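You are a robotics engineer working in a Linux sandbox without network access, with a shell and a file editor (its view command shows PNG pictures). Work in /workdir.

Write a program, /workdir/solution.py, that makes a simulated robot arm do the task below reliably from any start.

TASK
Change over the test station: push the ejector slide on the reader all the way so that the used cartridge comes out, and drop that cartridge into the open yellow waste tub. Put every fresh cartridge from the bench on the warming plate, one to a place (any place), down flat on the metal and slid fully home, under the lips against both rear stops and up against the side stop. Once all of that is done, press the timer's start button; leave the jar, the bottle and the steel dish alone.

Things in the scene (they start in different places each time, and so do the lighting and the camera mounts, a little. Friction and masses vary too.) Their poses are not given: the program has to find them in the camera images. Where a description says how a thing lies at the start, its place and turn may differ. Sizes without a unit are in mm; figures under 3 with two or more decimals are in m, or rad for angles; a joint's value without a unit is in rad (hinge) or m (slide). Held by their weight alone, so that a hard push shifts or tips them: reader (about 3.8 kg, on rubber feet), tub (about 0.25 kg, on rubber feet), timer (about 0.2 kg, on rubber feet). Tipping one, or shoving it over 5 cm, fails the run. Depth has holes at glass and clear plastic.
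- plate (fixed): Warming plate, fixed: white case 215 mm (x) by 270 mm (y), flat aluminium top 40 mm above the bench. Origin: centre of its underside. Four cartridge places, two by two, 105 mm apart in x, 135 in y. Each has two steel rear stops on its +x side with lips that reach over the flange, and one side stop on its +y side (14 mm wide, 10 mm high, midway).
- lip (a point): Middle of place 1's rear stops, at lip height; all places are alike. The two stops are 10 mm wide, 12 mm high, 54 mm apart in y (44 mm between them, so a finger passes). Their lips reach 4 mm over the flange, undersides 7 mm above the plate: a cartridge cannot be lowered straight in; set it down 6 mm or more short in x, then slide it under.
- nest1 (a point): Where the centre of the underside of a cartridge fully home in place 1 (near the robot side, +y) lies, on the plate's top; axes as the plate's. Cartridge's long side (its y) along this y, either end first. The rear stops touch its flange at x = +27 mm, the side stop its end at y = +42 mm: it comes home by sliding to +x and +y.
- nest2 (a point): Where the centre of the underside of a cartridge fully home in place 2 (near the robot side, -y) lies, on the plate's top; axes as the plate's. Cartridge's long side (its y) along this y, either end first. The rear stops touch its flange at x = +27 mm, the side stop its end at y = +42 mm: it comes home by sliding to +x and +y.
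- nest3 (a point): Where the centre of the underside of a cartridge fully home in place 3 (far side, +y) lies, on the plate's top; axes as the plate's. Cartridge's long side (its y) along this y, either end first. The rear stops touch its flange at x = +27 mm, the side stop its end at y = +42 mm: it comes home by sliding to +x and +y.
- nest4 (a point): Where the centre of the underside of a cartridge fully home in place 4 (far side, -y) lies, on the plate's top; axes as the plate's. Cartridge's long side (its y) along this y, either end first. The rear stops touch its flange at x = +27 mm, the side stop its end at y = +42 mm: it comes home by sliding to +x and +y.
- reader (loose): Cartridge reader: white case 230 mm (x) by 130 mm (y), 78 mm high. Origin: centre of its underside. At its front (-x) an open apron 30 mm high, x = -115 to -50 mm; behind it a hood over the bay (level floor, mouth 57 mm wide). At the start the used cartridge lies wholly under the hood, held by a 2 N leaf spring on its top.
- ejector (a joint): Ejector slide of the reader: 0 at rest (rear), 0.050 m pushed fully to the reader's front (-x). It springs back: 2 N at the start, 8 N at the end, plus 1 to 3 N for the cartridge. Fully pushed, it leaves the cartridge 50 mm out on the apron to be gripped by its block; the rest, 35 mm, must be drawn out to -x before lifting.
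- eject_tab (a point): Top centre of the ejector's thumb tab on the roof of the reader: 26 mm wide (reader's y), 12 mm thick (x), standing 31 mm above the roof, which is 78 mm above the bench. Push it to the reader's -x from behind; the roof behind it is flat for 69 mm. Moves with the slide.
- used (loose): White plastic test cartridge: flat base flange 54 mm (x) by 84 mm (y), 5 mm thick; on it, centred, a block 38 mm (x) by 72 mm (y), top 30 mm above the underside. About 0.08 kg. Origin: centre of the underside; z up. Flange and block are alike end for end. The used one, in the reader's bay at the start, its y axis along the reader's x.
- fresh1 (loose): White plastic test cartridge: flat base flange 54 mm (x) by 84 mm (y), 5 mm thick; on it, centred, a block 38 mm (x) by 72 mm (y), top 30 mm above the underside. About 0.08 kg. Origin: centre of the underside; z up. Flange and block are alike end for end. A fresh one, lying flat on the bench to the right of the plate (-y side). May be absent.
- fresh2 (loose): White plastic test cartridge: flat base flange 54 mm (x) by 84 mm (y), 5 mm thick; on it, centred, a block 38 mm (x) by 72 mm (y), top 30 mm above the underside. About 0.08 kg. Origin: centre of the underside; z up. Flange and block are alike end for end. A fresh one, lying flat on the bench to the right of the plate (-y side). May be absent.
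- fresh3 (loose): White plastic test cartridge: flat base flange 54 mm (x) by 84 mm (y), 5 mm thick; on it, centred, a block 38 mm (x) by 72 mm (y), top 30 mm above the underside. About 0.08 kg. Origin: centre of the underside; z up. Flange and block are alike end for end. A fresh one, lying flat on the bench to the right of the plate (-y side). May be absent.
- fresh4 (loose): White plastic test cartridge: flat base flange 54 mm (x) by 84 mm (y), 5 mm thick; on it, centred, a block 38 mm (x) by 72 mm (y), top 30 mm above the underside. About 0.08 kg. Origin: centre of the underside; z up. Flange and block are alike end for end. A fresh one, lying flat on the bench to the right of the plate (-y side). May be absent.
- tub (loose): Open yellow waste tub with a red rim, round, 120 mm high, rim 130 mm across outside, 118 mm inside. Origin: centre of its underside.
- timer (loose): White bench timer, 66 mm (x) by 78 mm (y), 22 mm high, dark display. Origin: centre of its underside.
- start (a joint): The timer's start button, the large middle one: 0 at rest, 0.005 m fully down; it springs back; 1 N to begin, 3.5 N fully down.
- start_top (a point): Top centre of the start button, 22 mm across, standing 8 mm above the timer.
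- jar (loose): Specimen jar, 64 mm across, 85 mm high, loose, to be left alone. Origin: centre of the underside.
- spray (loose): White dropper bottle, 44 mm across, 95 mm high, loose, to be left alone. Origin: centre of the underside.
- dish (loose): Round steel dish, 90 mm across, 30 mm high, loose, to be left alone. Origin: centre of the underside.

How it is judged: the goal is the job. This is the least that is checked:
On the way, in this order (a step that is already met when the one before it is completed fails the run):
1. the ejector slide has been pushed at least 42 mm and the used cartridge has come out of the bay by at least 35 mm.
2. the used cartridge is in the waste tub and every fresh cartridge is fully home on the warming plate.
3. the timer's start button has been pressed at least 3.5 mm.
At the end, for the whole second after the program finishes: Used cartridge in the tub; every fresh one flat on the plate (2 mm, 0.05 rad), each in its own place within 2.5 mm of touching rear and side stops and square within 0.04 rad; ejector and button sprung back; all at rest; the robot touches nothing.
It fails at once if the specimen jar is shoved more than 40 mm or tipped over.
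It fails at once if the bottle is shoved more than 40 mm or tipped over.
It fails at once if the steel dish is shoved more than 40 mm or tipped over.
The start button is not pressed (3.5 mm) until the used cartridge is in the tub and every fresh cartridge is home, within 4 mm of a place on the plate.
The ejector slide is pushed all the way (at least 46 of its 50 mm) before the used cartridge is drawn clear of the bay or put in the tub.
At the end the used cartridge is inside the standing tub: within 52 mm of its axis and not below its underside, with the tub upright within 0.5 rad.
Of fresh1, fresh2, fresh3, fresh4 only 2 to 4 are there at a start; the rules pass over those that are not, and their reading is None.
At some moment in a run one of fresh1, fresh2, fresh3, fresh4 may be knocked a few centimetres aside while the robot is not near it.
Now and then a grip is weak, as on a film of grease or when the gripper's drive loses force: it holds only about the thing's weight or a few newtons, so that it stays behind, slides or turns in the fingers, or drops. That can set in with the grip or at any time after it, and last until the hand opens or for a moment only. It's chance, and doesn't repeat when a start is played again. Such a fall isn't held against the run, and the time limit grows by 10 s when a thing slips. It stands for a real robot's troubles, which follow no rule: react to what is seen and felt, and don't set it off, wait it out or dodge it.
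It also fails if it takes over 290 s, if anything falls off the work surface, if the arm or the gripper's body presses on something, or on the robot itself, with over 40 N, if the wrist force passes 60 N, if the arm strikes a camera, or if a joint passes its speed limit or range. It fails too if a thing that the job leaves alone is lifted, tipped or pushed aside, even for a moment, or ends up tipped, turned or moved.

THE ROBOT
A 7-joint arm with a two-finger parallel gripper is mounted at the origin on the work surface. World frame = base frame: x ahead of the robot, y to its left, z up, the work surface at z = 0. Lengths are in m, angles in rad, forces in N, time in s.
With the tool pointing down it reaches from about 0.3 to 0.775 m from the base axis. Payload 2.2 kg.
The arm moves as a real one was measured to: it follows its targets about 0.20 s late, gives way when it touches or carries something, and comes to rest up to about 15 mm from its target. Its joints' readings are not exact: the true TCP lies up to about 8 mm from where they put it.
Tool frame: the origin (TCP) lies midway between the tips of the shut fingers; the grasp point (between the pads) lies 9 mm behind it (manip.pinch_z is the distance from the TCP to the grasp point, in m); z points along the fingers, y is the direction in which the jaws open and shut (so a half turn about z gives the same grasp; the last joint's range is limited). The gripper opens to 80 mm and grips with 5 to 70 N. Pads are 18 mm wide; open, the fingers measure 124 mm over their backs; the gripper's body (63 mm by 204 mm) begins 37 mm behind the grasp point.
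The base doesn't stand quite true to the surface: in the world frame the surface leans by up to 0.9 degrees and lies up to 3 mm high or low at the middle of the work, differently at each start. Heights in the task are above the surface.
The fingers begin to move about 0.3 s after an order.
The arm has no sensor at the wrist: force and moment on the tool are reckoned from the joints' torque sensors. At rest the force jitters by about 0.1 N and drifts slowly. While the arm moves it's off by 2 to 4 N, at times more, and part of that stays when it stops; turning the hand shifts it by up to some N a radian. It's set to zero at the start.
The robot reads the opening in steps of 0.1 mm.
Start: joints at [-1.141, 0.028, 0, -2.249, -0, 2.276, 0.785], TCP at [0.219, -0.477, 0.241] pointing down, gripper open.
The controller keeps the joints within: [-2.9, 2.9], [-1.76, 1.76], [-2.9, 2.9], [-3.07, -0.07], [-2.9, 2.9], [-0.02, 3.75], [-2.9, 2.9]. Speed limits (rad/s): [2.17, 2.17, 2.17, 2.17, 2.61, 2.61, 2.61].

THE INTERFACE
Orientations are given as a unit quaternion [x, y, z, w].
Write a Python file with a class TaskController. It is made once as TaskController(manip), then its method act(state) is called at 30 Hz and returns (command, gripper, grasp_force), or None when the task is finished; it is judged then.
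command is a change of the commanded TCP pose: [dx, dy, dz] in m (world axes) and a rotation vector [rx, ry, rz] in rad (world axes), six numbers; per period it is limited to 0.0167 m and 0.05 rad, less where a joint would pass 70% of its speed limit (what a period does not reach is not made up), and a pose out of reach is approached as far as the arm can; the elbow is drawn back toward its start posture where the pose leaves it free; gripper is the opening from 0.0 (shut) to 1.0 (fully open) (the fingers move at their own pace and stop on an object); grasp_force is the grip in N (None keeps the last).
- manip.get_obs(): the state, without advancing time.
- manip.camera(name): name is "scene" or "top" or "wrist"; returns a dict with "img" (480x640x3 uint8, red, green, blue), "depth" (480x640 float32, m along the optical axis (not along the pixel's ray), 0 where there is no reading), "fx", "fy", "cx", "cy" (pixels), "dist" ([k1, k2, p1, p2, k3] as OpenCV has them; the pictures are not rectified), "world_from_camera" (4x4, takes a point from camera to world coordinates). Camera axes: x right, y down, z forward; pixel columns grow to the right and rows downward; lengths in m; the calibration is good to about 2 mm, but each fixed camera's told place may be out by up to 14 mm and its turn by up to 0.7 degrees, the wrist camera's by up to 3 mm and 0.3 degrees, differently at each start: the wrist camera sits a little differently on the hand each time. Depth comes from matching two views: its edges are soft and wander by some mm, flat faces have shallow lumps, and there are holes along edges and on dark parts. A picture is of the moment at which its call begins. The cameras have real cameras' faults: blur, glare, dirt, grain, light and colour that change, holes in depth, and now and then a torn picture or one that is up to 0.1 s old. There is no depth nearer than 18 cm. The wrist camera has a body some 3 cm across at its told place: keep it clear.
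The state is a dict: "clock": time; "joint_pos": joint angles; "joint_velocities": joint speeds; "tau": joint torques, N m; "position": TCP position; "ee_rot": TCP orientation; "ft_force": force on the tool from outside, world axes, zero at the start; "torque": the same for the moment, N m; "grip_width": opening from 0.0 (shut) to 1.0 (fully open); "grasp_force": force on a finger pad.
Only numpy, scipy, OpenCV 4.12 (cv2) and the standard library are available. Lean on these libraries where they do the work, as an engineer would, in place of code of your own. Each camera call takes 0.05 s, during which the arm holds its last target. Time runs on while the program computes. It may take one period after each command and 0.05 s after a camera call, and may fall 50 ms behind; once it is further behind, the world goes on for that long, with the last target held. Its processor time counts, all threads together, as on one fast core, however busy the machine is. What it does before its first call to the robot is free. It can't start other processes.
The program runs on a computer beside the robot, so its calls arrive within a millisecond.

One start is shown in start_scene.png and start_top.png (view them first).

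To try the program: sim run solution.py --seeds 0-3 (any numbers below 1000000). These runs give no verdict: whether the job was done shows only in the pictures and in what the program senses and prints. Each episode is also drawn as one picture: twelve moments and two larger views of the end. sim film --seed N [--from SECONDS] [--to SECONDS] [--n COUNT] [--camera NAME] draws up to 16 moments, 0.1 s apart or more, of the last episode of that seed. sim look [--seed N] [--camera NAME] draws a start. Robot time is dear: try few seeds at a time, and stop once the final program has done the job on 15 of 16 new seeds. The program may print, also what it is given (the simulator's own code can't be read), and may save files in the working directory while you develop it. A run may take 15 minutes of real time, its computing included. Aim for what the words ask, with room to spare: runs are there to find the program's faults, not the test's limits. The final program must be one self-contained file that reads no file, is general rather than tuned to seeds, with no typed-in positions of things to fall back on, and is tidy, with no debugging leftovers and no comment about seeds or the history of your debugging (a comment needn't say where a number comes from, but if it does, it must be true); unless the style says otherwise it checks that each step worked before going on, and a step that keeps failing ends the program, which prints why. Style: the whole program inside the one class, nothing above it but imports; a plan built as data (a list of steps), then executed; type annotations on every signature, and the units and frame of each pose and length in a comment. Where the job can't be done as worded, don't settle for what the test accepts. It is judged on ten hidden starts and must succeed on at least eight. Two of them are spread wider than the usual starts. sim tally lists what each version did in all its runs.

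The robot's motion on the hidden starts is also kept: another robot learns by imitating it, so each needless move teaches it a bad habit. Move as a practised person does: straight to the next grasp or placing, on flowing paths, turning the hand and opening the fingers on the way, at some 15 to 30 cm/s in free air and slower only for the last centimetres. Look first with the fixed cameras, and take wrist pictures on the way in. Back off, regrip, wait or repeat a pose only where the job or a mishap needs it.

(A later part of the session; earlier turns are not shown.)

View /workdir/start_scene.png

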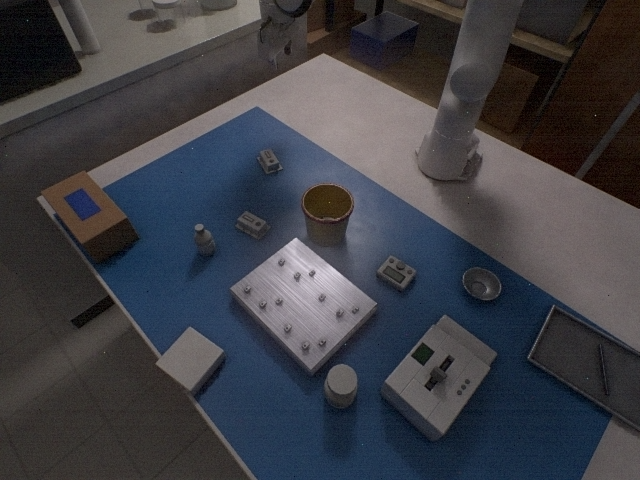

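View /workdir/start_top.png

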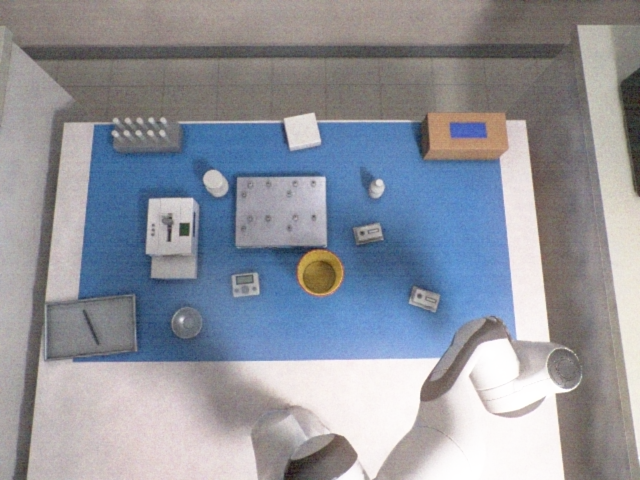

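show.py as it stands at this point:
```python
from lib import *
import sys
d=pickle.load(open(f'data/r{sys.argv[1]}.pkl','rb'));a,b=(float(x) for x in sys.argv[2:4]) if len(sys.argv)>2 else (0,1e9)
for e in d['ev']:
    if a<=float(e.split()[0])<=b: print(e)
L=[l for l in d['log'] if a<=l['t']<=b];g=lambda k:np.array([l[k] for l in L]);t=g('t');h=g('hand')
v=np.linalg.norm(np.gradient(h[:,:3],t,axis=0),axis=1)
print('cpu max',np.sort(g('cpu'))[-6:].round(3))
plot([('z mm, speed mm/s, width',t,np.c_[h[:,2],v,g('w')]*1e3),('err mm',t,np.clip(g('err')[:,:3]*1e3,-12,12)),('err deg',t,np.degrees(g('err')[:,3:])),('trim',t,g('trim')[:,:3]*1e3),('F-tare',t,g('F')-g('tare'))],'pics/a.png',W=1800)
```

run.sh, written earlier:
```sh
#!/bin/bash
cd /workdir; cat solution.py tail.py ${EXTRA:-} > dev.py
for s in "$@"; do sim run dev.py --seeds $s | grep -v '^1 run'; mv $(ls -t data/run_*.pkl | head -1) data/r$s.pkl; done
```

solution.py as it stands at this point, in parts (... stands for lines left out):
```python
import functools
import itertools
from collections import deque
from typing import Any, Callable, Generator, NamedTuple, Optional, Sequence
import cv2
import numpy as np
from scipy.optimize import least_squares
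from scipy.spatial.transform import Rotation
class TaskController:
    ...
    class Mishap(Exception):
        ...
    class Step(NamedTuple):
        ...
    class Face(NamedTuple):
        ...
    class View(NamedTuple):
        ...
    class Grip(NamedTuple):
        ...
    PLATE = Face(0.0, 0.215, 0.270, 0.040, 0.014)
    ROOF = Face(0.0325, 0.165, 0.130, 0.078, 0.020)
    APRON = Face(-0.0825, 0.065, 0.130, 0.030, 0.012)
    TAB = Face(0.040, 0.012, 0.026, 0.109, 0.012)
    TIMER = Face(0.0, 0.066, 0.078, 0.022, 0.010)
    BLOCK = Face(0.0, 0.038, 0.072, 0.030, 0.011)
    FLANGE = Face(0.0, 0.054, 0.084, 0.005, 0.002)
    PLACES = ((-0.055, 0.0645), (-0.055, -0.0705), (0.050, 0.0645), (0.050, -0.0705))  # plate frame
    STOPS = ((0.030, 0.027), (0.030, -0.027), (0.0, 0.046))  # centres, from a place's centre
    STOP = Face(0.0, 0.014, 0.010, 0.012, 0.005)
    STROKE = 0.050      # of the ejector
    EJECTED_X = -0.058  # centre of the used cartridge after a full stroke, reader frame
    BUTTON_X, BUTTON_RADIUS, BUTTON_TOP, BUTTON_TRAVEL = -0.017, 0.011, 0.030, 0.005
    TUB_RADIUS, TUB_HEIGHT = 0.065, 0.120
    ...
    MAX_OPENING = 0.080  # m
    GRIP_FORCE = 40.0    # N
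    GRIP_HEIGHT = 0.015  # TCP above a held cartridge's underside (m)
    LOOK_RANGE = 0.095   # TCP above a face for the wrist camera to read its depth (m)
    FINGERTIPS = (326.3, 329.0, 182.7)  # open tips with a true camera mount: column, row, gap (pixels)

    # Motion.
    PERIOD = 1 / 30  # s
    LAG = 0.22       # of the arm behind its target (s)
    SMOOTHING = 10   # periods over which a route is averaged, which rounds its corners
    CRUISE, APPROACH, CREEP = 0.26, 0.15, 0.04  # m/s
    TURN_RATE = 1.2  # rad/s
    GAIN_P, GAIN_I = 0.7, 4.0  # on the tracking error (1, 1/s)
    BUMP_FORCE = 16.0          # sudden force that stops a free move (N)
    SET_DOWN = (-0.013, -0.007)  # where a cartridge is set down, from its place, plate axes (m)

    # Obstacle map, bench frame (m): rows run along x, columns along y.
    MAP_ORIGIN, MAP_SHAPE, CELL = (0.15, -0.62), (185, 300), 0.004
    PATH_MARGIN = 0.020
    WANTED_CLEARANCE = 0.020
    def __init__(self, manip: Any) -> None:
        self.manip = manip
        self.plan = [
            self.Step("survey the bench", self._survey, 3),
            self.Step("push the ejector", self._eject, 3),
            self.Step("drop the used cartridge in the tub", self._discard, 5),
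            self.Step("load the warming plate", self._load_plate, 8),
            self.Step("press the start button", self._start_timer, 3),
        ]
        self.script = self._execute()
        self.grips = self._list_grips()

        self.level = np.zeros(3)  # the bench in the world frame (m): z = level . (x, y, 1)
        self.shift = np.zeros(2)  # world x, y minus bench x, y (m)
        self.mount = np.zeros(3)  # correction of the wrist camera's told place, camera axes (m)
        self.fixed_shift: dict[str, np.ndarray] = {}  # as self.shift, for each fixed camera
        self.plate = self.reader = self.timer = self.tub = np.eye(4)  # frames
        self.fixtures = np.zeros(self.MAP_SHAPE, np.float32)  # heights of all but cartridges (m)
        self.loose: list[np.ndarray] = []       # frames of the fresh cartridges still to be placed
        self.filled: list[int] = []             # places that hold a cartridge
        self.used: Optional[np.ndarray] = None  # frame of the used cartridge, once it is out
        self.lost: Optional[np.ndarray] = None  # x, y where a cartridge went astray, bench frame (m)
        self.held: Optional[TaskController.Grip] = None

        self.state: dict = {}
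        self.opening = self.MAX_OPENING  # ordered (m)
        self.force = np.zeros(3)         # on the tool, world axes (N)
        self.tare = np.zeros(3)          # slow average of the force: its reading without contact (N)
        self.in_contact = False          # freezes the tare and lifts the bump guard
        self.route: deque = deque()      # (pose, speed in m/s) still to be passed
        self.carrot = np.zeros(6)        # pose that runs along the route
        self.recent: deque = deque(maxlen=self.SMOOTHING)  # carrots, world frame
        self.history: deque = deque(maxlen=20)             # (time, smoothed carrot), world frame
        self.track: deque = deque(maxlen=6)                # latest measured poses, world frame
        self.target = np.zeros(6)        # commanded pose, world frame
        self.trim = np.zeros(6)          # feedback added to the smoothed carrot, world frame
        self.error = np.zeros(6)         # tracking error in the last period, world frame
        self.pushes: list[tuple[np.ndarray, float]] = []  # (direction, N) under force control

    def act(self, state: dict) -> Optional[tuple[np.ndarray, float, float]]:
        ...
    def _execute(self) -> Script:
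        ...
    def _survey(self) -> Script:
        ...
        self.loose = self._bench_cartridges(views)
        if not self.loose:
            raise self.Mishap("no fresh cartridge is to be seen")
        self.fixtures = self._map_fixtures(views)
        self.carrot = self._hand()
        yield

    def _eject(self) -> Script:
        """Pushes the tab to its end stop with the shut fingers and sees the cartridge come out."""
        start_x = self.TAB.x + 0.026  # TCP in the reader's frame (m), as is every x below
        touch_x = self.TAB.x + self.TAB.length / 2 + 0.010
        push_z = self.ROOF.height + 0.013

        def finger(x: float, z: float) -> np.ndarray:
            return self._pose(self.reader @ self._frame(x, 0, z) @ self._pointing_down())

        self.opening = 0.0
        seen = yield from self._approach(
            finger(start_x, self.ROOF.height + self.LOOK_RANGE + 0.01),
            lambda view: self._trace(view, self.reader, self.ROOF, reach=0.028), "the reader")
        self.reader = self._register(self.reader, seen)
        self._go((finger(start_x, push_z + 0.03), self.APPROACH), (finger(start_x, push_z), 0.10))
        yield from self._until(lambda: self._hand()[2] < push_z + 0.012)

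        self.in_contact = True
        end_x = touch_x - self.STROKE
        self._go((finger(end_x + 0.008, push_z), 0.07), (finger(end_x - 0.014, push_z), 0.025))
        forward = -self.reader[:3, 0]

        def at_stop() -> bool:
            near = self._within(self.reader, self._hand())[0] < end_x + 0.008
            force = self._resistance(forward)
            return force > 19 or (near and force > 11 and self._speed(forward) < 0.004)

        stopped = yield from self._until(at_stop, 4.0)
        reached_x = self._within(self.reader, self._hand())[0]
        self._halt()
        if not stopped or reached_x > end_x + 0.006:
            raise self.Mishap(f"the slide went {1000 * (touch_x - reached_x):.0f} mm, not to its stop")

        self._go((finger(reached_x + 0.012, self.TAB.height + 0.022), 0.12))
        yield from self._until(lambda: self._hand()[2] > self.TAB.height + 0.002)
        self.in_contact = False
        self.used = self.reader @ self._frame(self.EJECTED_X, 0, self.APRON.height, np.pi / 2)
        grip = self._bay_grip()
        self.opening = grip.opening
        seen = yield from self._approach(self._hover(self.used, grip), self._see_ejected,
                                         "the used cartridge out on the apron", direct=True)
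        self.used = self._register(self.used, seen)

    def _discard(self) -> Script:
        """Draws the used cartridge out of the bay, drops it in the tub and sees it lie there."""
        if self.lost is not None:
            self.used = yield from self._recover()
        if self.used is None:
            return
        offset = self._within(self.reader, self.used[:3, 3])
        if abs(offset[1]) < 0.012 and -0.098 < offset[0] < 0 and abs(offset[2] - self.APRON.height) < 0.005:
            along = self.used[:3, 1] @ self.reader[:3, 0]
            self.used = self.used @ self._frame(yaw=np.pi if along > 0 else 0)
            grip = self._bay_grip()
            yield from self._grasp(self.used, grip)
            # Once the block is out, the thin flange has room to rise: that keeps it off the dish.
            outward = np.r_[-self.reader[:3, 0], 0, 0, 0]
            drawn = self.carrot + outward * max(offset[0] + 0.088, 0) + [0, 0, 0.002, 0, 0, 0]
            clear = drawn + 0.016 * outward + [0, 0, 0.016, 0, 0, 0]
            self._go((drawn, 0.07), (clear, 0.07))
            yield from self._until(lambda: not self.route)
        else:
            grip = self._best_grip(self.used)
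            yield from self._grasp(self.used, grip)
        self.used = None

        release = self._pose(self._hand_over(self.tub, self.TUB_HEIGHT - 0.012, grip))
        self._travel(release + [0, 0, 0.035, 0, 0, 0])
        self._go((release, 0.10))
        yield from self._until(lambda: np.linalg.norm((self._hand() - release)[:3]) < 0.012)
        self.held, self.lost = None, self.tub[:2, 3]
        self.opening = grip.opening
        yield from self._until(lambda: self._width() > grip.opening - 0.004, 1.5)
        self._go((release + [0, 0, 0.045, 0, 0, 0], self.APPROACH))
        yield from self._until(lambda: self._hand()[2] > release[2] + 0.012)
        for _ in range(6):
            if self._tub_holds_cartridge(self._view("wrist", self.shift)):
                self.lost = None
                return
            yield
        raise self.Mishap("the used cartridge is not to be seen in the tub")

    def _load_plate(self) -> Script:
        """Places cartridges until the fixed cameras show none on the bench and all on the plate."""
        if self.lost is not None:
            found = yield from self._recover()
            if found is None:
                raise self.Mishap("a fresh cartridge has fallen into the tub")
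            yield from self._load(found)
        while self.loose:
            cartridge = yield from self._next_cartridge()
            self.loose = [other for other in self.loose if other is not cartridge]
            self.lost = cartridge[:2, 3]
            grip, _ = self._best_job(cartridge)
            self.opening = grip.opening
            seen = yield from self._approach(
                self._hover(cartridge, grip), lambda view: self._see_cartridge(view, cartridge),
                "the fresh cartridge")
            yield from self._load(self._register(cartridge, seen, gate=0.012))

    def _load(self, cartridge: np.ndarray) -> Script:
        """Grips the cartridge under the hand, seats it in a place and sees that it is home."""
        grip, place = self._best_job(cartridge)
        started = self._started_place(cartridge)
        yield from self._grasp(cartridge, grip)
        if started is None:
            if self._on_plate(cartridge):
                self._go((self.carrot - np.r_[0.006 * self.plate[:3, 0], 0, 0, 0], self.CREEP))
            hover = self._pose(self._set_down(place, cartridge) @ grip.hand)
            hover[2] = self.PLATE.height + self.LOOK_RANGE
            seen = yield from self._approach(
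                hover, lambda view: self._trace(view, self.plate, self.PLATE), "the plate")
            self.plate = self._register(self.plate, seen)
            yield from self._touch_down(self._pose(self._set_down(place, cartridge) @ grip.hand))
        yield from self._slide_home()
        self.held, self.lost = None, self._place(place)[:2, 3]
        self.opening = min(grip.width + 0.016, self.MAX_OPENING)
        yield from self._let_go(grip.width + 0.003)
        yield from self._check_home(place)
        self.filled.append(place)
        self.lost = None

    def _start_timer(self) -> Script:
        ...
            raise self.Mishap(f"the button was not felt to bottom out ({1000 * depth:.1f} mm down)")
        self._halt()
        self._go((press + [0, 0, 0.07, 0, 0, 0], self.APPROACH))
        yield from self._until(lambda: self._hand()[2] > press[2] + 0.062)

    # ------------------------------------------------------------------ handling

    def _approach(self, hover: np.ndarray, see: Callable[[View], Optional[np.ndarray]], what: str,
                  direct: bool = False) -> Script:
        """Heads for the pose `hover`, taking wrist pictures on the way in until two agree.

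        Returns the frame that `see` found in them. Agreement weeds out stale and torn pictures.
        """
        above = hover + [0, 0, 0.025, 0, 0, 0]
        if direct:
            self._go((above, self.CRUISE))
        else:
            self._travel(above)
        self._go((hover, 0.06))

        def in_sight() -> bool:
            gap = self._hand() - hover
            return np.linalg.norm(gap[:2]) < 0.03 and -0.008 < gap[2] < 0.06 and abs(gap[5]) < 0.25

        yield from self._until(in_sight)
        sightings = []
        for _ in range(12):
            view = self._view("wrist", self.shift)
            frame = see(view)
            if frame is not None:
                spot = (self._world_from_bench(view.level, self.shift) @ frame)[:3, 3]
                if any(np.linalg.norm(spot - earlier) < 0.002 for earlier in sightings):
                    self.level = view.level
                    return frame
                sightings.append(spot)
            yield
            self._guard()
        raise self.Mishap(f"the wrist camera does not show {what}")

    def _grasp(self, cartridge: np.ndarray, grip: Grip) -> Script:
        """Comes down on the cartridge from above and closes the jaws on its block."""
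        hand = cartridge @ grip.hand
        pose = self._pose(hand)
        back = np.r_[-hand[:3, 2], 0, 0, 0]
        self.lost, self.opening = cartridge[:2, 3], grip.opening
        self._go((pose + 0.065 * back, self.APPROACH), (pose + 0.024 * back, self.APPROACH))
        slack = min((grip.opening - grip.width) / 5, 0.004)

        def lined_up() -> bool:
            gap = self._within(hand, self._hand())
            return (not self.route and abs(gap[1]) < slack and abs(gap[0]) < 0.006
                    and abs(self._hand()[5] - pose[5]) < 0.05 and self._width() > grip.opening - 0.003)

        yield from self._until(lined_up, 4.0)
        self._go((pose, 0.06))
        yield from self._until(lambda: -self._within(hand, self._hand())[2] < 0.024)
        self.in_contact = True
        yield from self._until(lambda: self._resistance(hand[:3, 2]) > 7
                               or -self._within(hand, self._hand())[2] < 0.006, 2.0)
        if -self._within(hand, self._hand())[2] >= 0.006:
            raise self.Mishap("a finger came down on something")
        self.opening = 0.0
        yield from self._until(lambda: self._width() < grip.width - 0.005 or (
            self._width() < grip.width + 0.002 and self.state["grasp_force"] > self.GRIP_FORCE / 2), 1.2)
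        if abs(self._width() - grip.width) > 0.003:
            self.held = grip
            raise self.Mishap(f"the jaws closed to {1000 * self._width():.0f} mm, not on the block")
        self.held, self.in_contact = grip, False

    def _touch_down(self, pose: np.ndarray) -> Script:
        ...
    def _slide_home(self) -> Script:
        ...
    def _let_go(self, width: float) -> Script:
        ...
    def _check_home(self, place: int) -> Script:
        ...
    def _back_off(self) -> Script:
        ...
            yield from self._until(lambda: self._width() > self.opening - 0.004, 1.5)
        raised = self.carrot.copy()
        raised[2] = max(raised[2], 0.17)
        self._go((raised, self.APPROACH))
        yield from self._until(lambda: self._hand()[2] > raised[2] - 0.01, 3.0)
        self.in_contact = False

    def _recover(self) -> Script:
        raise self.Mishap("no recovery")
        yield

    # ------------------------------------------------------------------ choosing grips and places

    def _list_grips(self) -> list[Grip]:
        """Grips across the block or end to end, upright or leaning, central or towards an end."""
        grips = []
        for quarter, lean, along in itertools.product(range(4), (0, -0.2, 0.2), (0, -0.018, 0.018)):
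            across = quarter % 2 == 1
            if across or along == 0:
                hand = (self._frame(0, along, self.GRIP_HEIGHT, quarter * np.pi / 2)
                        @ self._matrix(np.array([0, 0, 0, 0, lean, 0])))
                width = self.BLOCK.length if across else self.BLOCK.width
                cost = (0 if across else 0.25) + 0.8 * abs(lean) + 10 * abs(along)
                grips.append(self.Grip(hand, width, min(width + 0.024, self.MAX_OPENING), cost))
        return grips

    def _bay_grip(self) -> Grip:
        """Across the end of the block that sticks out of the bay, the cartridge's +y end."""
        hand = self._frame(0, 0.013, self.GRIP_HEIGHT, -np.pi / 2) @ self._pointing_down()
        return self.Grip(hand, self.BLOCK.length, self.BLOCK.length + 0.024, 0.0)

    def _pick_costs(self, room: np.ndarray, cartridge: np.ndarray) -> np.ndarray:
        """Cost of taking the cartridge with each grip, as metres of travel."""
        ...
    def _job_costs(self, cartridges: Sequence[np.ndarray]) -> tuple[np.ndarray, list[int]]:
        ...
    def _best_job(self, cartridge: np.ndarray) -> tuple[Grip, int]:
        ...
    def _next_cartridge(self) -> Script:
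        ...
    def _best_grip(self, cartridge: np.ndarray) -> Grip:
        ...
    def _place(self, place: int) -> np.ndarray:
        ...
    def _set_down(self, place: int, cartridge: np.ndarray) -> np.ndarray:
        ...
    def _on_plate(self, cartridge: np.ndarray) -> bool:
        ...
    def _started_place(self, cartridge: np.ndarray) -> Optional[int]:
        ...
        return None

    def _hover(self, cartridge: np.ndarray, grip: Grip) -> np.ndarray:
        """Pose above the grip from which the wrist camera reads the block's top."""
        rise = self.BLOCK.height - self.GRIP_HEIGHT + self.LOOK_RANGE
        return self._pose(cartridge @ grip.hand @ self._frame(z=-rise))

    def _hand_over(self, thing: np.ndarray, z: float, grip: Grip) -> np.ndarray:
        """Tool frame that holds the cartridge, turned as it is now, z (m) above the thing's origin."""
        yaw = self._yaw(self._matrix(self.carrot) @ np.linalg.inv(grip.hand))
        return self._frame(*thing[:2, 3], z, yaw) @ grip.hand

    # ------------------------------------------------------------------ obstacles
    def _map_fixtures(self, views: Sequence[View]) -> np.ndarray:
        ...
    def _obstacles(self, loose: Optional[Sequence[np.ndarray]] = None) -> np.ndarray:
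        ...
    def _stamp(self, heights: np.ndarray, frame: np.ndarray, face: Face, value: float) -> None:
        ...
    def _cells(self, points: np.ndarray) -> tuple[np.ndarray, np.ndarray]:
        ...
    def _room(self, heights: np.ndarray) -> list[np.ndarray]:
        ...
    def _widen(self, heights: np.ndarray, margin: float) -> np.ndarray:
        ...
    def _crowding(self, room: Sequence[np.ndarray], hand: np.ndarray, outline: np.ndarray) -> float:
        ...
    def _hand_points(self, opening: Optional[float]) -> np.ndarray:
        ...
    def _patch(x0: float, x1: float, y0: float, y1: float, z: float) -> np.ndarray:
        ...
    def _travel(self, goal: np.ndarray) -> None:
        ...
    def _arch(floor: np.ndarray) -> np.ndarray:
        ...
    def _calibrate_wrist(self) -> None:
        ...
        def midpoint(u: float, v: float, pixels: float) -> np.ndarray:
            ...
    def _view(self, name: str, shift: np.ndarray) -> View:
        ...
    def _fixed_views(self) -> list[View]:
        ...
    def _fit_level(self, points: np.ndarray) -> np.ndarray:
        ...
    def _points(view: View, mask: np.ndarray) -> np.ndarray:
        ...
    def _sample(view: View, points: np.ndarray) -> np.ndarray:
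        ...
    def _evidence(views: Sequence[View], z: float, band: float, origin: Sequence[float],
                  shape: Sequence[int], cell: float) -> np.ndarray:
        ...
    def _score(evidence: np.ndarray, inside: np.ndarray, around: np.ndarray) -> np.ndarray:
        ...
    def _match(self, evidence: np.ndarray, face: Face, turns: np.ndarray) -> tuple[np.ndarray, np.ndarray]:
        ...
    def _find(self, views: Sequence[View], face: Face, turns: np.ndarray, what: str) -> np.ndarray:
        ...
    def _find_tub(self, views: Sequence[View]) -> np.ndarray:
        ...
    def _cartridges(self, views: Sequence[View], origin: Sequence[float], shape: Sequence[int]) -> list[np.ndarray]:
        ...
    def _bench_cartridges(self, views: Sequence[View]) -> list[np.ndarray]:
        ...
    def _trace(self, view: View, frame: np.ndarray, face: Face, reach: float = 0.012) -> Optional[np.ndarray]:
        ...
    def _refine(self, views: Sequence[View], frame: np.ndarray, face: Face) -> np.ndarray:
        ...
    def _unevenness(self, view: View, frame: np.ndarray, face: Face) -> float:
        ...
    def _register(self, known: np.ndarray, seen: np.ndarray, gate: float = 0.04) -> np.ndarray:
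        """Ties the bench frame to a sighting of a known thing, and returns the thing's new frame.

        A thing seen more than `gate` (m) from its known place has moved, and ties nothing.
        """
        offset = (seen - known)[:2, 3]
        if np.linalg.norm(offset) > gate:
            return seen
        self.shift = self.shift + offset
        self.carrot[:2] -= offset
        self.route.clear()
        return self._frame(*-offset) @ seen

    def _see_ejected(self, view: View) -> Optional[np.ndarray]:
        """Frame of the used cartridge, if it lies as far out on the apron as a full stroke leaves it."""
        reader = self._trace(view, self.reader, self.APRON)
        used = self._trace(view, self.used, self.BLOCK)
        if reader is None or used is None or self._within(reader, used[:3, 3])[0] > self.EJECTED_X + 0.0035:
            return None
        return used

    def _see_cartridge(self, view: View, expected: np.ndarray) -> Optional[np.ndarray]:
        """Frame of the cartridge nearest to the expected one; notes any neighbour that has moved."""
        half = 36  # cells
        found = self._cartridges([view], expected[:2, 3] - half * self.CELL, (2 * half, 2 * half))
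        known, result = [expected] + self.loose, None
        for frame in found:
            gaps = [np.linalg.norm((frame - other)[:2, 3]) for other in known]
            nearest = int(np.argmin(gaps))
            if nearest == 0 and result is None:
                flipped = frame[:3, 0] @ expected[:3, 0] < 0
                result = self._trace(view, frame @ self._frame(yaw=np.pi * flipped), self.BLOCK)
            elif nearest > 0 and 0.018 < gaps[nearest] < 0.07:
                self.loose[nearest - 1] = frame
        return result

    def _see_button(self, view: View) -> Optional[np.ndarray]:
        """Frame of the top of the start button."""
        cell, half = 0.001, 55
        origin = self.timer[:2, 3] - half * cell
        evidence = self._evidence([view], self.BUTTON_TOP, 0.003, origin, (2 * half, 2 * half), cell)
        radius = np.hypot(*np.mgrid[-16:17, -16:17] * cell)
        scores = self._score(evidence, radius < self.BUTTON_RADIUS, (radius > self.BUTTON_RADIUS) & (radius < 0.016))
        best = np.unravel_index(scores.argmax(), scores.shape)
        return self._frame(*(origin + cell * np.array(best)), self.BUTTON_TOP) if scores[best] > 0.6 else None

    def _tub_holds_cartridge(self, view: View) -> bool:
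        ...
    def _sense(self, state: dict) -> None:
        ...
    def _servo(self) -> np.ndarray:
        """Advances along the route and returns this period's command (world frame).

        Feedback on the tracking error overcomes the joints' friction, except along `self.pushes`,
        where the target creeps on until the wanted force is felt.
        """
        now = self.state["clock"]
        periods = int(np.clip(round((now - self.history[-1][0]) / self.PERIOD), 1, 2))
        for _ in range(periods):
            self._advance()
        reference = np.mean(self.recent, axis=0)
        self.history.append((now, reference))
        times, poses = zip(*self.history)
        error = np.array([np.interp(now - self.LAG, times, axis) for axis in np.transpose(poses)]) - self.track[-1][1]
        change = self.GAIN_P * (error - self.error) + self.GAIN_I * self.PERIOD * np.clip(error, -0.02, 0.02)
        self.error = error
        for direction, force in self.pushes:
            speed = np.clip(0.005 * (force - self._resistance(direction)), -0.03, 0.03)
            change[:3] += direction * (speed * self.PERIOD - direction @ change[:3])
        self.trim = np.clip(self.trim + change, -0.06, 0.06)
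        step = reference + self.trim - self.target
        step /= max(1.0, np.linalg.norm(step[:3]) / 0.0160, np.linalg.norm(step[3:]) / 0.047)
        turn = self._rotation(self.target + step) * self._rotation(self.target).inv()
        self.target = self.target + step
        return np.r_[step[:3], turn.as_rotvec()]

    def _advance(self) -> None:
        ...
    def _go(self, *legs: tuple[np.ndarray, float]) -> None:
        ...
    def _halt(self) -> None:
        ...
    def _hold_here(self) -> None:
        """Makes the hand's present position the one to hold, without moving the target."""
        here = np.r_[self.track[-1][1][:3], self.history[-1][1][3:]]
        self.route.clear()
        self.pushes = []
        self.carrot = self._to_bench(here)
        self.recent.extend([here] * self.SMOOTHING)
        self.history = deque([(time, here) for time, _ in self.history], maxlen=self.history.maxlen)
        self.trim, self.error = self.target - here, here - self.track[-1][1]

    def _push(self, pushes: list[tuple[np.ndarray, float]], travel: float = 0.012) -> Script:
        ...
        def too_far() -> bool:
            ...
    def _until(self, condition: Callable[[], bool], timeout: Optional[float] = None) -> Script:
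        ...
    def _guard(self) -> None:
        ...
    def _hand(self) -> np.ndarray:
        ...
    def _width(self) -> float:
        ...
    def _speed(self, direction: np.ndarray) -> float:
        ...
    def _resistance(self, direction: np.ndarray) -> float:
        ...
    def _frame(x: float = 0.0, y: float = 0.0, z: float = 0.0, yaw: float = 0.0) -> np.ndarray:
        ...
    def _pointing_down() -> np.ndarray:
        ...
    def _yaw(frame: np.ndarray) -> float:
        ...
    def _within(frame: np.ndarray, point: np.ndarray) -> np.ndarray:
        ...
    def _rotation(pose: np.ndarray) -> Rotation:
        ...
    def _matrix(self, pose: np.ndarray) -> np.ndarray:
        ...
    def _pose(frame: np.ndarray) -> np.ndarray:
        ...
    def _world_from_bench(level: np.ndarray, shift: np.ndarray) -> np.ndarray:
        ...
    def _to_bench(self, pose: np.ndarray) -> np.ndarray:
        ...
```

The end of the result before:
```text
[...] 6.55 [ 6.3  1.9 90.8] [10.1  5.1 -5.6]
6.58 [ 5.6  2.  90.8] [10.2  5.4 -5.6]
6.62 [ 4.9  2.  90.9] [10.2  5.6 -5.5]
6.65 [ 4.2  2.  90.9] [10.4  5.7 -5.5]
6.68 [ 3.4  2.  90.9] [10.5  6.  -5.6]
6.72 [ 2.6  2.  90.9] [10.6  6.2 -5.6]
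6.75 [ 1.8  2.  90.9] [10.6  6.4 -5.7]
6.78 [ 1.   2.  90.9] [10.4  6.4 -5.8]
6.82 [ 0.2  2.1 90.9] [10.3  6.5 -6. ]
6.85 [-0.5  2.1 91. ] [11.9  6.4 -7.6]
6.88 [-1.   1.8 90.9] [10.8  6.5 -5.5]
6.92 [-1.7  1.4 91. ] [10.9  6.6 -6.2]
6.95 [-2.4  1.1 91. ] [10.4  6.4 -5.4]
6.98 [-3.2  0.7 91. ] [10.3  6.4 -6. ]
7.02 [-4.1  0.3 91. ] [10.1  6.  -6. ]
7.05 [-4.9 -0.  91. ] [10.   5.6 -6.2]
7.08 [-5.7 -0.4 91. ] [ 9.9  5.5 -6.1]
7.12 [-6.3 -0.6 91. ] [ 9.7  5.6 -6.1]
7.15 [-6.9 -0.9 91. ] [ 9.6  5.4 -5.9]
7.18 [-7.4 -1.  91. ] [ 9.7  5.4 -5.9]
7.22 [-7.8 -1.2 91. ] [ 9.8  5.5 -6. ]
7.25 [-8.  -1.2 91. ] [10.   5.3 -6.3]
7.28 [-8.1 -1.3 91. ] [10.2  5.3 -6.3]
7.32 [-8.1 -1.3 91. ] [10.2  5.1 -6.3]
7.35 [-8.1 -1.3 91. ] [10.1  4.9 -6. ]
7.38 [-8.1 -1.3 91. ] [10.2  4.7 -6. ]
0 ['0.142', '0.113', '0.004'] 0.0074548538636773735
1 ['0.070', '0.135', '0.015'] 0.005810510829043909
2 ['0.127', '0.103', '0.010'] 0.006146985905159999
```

```bash
cd /workdir; cat > ed.py <<'E'
class Ed:
    def __enter__(s): s.s=open('/workdir/solution.py').read();return s
    def __exit__(s,t,*a):
        if t is None: open('/workdir/solution.py','w').write(s.s)
    def r(s,a,b):
        assert s.s.count(a)==1,(s.s.count(a),a);s.s=s.s.replace(a,b)
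    def span(s,a,b,new):
        assert s.s.count(a)==1,(s.s.count(a),a);i=s.s.index(a);j=s.s.index(b,i+1);s.s=s.s[:i]+new+s.s[j:]
E
python3 - <<'E'
from ed import Ed
with Ed() as e:
    e.r("    LAG = 0.22 ","    LAG = 0.23 ")
    e.r("    GAIN_P, GAIN_I = 0.7, 4.0  # on the tracking error (1, 1/s)\n    BUMP_FORCE = 16.0          #","    GAIN_P, GAIN_I, GAIN_D = 0.45, 4.0, 0.035  # on the tracking error (1, 1/s, s)\n    GIVE = 0.001       # how far the hand yields across a guided motion (m/N)\n    BUMP_FORCE = 16.0  #")
    e.r("""        self.pushes: list[""","""        self.guide: Optional[np.ndarray] = None  # direction of a motion that a thing guides
        self.pushes: list[""")
    e.span("        change = self.GAIN_P","        for direction, force in self.pushes","""        if self.guide is not None:
            contact = self.force - self.tare
            error[:3] += self.GIVE * (contact - self.guide * (contact @ self.guide))
        drift = (error - self.error) / periods
        change = (self.GAIN_I * self.PERIOD * np.clip(error, -0.02, 0.02) + self.GAIN_P * (error - self.error)
                  + self.GAIN_D / self.PERIOD * (drift - self.drift))
        self.error, self.drift = error, drift
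""")
    e.r("""        self.guide: Opt""","""        self.drift = np.zeros(6)         # its change over that period
        self.guide: Opt""")
    e.r("""        self.pushes = []
        self.carrot = self._to""","""        self.pushes, self.guide = [], None
        self.carrot = self._to""")
    e.span("    def _eject(self)","    def _load_plate(self)",'''    def _eject(self) -> Script:
        """Pushes the tab to its end stop with the shut fingers and sees the cartridge come out."""
        start_x = self.TAB.x + 0.026  # TCP in the reader's frame (m), as is every x and z below
        end_x = self.TAB.x + self.TAB.length / 2 + 0.007 - self.STROKE
        push_z = self.ROOF.height + 0.015

        def finger(x: float, z: float) -> np.ndarray:
            return self._pose(self.reader @ self._frame(x, 0, z) @ self._pointing_down())

        def finger_x() -> float:
            return self._within(self.reader, self._hand())[0]

        self.opening = 0.0
        seen = yield from self._approach(
            finger(start_x, self.ROOF.height + self.LOOK_RANGE + 0.01),
            lambda view: self._trace(view, self.reader, self.ROOF, reach=0.028), "the reader")
        self.reader = self._register(self.reader, seen)
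        self._go((finger(start_x, push_z + 0.02), self.APPROACH), (finger(start_x - 0.002, push_z), 0.10))
        yield from self._until(lambda: self._hand()[2] < push_z + 0.03)

        # Bearing slightly down on the tab, never up, keeps the reader's feet from sliding.
        forward = -self.reader[:3, 0]
        self.in_contact, self.guide = True, forward
        self._go((finger(end_x + 0.006, push_z - 0.004), 0.07), (finger(end_x - 0.012, push_z - 0.004), 0.025))
        yield from self._until(lambda: self._resistance(forward) > 18 or finger_x() < end_x - 0.008 or (
            finger_x() < end_x + 0.004 and self._resistance(forward) > 8 and self._speed(forward) < 0.008))
        self._halt()
        if finger_x() > end_x + 0.008:
            raise self.Mishap("the slide jammed short of its stop")

        self._go((finger(finger_x() + 0.008, push_z + 0.006), 0.08),
                 (finger(finger_x() + 0.008, self.TAB.height + 0.030), self.APPROACH))
        yield from self._until(lambda: not self.route)
        self.used = self.reader @ self._frame(self.EJECTED_X, 0, self.APRON.height, np.pi / 2)
        grip = self._bay_grip()
        self._go((self._hover(self.used, grip), self.APPROACH))
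        yield from self._until(lambda: self._hand()[2] > self.TAB.height)
        self.in_contact, self.opening = False, grip.opening
        self.used = yield from self._sight(self._hover(self.used, grip), self._see_ejected,
                                           "the used cartridge a full stroke out")

    def _discard(self) -> Script:
        """Draws the used cartridge out of the bay, drops it in the tub and sees it lie there."""
        if self.lost is not None:
            self.used = yield from self._recover()
            if self.used is None:
                self.lost = None
                return
        x, y, z = self._within(self.reader, self.used[:3, 3])
        if -0.098 < x < 0 and abs(y) < 0.012 and abs(z - self.APRON.height) < 0.005:
            self.used = self.used @ self._frame(yaw=np.pi * (self.used[:3, 1] @ self.reader[:3, 0] > 0))
            grip = self._bay_grip()
            yield from self._grasp(self.used, grip)
            # Once the block is out the thin flange has room to rise, which keeps it above the dish.
            outward = np.r_[-self.reader[:3, 0], 0, 0, 0]
            drawn = self.carrot + outward * max(x + 0.089, 0) + [0, 0, 0.002, 0, 0, 0]
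            self.in_contact, self.guide = True, outward[:3]
            self._go((drawn, 0.07), (drawn + 0.018 * outward + [0, 0, 0.018, 0, 0, 0], 0.07))
            yield from self._until(lambda: not self.route)
            self.in_contact, self.guide = False, None
        else:
            grip = self._best_grip(self.used)
            yield from self._grasp(self.used, grip)

        turn = self._yaw(self._matrix(self.carrot) @ np.linalg.inv(grip.hand))
        release = self._pose(self._frame(*self.tub[:2, 3], self.TUB_HEIGHT + 0.010, turn) @ grip.hand)
        self._travel(release)
        yield from self._until(lambda: np.linalg.norm((self._hand() - release)[:3]) < 0.008)
        self.held, self.lost, self.opening = None, self.tub[:2, 3], grip.opening
        yield from self._until(lambda: self._width() > grip.opening - 0.002, 1.5)
        for _ in range(8):
            if self._tub_holds_cartridge(self._view("wrist", self.shift)):
                self.lost = None
                return
            yield
        raise self.Mishap("the used cartridge is not to be seen in the tub")

''')
    e.r("self._trace(view, self.plate, self.PLATE), \"the plate\")","self._trace(view, self.plate, self.PLATE, reach=0.025), \"the plate\")")
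    e.span("    def _approach(self","    def _grasp(self",'''    def _approach(self, hover: np.ndarray, see: Callable[[View], Optional[np.ndarray]], what: str) -> Script:
        """Travels towards the pose `hover` and returns the frame of the thing sighted on the way in."""
        self._travel(hover)
        return (yield from self._sight(hover, see, what))

    def _sight(self, hover: np.ndarray, see: Callable[[View], Optional[np.ndarray]], what: str) -> Script:
        """Takes wrist pictures as the hand nears the pose `hover`, and returns the frame `see` finds.

        Two pictures have to agree, which weeds out stale and torn ones.
        """
        def in_sight() -> bool:
            gap = self._hand() - hover
            return np.linalg.norm(gap[:2]) < 0.045 and -0.012 < gap[2] < 0.06 and abs(gap[5]) < 0.25

        yield from self._until(in_sight)
        sightings = []
        for _ in range(12):
            view = self._view("wrist", self.shift)
            frame = see(view)
            if frame is not None:
                spot = (self._world_from_bench(view.level, self.shift) @ frame)[:3, 3]
                if any(np.linalg.norm(spot - earlier) < 0.002 for earlier in sightings):
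                    self.level = view.level
                    return frame
                sightings.append(spot)
            yield
            self._guard()
        raise self.Mishap(f"the wrist camera does not show {what}")

''')
    e.r("""        self.carrot[:2] -= offset
        self.route.clear()
""","""        self.carrot[:2] -= offset
""")
    e.span("    def _hand_over(","    # ----","")
    e.span("    def _see_ejected","    def _see_cartridge",'''    def _see_ejected(self, view: View) -> Optional[np.ndarray]:
        """Frame of the used cartridge if it lies a full stroke out; notes where the push left the reader."""
        reader = self._trace(view, self.reader, self.APRON, reach=0.02)
        if reader is None:
            return None
        self.reader = reader
        used = self._trace(view, reader @ self._frame(self.EJECTED_X, 0, self.APRON.height, np.pi / 2), self.BLOCK)
        return used if used is not None and self._within(reader, used[:3, 3])[0] < self.EJECTED_X + 0.003 else None

''')
    e.span("    def _recover(self)","    # ----",'''    def _recover(self) -> Script:
        """Looks for the cartridge that went astray. Returns its frame, or None if it is in the tub."""
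        self.opening = self.MAX_OPENING
        look = np.r_[self.lost, 0.19, 0, 0, self.carrot[5]]
        self._travel(look)
        yield from self._until(lambda: np.linalg.norm((self._hand() - look)[:3]) < 0.015)
        view = self._view("wrist", self.shift)
        if not self.filled and self.used is not None and self._tub_holds_cartridge(view):
            return None
        found = self._find_stray([view])
        if found is None:
            raise self.Mishap("the cartridge is not to be found")
        self.lost = found[:2, 3]
        print("stray", found.round(3))
        if found[2, 2] < 0.8:
            raise self.Mishap("the cartridge has fallen over")
        grip = self._best_grip(found)
        return (yield from self._approach(self._hover(found, grip), lambda view: self._find_stray([view]),
                                          "the stray cartridge"))

''')
    e.r("    def _see_button(",'''    def _find_stray(self, views: Sequence[View]) -> Optional[np.ndarray]:
        """Frame of the cartridge, however it lies, that stands out of the map nearest to `self.lost`."""
        known = self._widen(self._obstacles(), 0.008)
        clouds = []
        for view in views:
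            filled = np.nan_to_num(view.height, nan=-1)
            smooth = cv2.morphologyEx(filled, cv2.MORPH_GRADIENT, np.ones((3, 3))) < 0.007
            clouds.append(self._points(view, smooth & (filled > 0.010) & (filled < 0.14)))
        points = np.vstack(clouds)
        points = points[points[:, 2] > known[self._cells(points)] + 0.010]
        marks = np.zeros(self.MAP_SHAPE, np.uint8)
        marks[self._cells(points)] = 1
        marks = cv2.morphologyEx(marks, cv2.MORPH_OPEN, np.ones((3, 3)))
        count, labels, blobs, centres = cv2.connectedComponentsWithStats(marks)
        sized = [blob for blob in range(1, count) if 40 < blobs[blob, cv2.CC_STAT_AREA] < 500]
        for blob in sorted(sized, key=lambda blob: np.linalg.norm(centres[blob][::-1] - self._cells(self.lost))):
            own = points[cv2.dilate((labels == blob).astype(np.uint8), np.ones((5, 5)))[self._cells(points)] > 0]
            frame = self._fit_cartridge(views[0], own[::max(len(own) // 250, 1)])
            if frame is not None:
                return frame
        return None

    def _fit_cartridge(self, view: View, points: np.ndarray) -> Optional[np.ndarray]:
        """Frame of the cartridge whose surface holds the bench points (m) and hides nothing the view shows."""
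        boxes = [(np.array([0, 0, face.height / 2]), np.array([face.length, face.width, face.height]) / 2)
                 for face in (self.BLOCK, self.FLANGE)]
        body = np.vstack([self._patch(-x, x, -y, y, z) for _, (x, y, half) in boxes for z in (0.0, 2 * half)])
        middle = boxes[0][0]

        def frame_of(guess: np.ndarray) -> np.ndarray:
            frame = self._frame(*guess[:3])
            frame[:3, :3] = Rotation.from_rotvec(guess[3:]).as_matrix()
            return frame @ self._frame(*-middle)

        def distances(guess: np.ndarray) -> np.ndarray:
            frame = frame_of(guess)
            excess = [abs((points - frame[:3, 3]) @ frame[:3, :3] - centre) - half for centre, half in boxes]
            return np.min([e.max(axis=1) for e in excess], axis=0)

        def misfit(guess: np.ndarray) -> float:
            frame = frame_of(guess)
            inner = (0.92 * (body - middle) + middle) @ frame[:3, :3].T + frame[:3, 3]
            seen_through = self._sample(view, inner[None])[0] < inner[:, 2] - 0.003
            return np.mean(abs(distances(guess)) > 0.002) + 2 * np.mean(seen_through | (inner[:, 2] < -0.003))

        (x, y), _, degrees = cv2.minAreaRect(points[:, :2].astype(np.float32))
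        centre = (x, y, np.percentile(points[:, 2], 70) - 0.015)
        rests = [(0, 0), (180, 0), (0, 108), (0, -108), (103, 0), (-103, 0)]  # turns about x and y (degrees)
        fits = [least_squares(distances, np.r_[centre, Rotation.from_euler("xyz", (*rest, degrees + turn), True).as_rotvec()],
                              loss="soft_l1", f_scale=0.001, x_scale=(0.03, 0.03, 0.03, 1, 1, 1), max_nfev=15).x
                for rest in rests for turn in (0, 90)]
        best = min(fits, key=misfit)
        if misfit(best) > 0.45:
            return None
        frame = frame_of(best)
        if frame[2, 2] > 0.998:
            flat = self._frame(*frame[:3, 3], self._yaw(frame))
            traced = self._trace(view, flat, self.BLOCK, reach=0.02)
            return flat if traced is None else traced
        return frame

    def _see_button(''')
E
./run.sh 0; python3 show.py 0
```

View /workdir/pics/a.png

```text
seed 0: stopped at 69.37 s: the program stopped with an error, or used up its computing time (69.37 s, 0.98 s of it while the program computed)
  peaks (forces smoothed over 0.04 s; joint_speed as a share of its limit): {'wrist_N': 12.81, 'joint_speed': 0.48}
  printed:
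    Traceback (most recent call last):
      File "/workdir/dev.py", line 1197, in act
        pickle.dump(dict(log=s.log,shots=s.shots,ev=s.ev,obj=dict(plate=s.plate,reader=s.reader,tub=s.tub,timer=s.timer,mount=s.mount,fixed_shift=s.fixed_shift,fixtures=s.fixtures,filled=s.filled)),open(f,'wb'))
        ~~~~~~~~~~~^^^^^^^^^^^^^^^^^^^^^^^^^^^^^^^^^^^^^^^^^^^^^^^^^^^^^^^^^^^^^^^^^^^^^^^^^^^^^^^^^^^^^^^^^^^^^^^^^^^^^^^^^^^^^^^^^^^^^^^^^^^^^^^^^^^^^^^^^^^^^^^^^^^^^^^^^^^^^^^^^^^^^^^^^^^^^^^^^^^^^^^^^^^^^^^^
    OSError: [Errno 27] File too large
    18.8 s, load the warming plate, try 1: the wrist camera does not show the plate
    stray [[-0.992 -0.123  0.     0.561]
     [ 0.123 -0.992  0.     0.076]
     [ 0.     0.     1.     0.04 ]
     [ 0.     0.     0.     1.   ]]
    24.9 s, load the warming plate, try 2: the cartridge cannot be seen in its place
    stray [[-0.991 -0.131  0.     0.575]
     [ 0.131 -0.991  0.     0.084]
     [ 0.     0.     1.     0.04 ]
     [ 0.     0.     0.     1.   ]]
    32.4 s, load the warming plate, try 3: the cartridge cannot be seen in its place
    stray [[-0.994 -0.107  0.     0.576]
     [ 0.107 -0.994  0.     0.084]
     [ 0.     0.     1.     0.04 ]
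     [ 0.     0.     0.     1.   ]]
    39.7 s, load the warming plate, try 4: the cartridge cannot be seen in its place
    stray [[-0.995 -0.102  0.     0.576]
     [ 0.102 -0.995  0.     0.084]
     [ 0.     0.     1.     0.04 ]
     [ 0.     0.     0.     1.   ]]
    47.1 s, load the warming plate, try 5: the cartridge cannot be seen in its place
    stray [[-0.996 -0.091  0.     0.576]
     [ 0.091 -0.996  0.     0.084]
     [ 0.     0.     1.     0.04 ]
     [ 0.     0.     0.     1.   ]]
    54.5 s, load the warming plate, try 6: the cartridge is off by x -2.0 mm, y 0.2 mm, z 0.3 mm, -0.028 rad
    stray [[-0.996 -0.087  0.     0.576]
     [ 0.087 -0.996  0.     0.084]
     [ 0.     0.     1.     0.04 ]
     [ 0.     0.     0.     1.   ]]
    61.9 s, load the warming plate, try 7: the cartridge cannot be seen in its place
    stray [[-0.996 -0.084  0.     0.576]
     [ 0.084 -0.996  0.     0.084]
     [ 0.     0.     1.     0.04 ]
     [ 0.     0.     0.     1.   ]]
    69.4 s, load the warming plate, try 8: the cartridge cannot be seen in its place
    Giving up: could not load the warming plate in 8 tries.
seed 0 drawn, picture: /workdir/pics/film_19_0.png
Traceback (most recent call last):
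  File "/workdir/show.py", line 3, in <module>
    d=pickle.load(open(f'data/r{sys.argv[1]}.pkl','rb'));a,b=(float(x) for x in sys.argv[2:4]) if len(sys.argv)>2 else (0,1e9)
_pickle.UnpicklingError: pickle data was truncated
```

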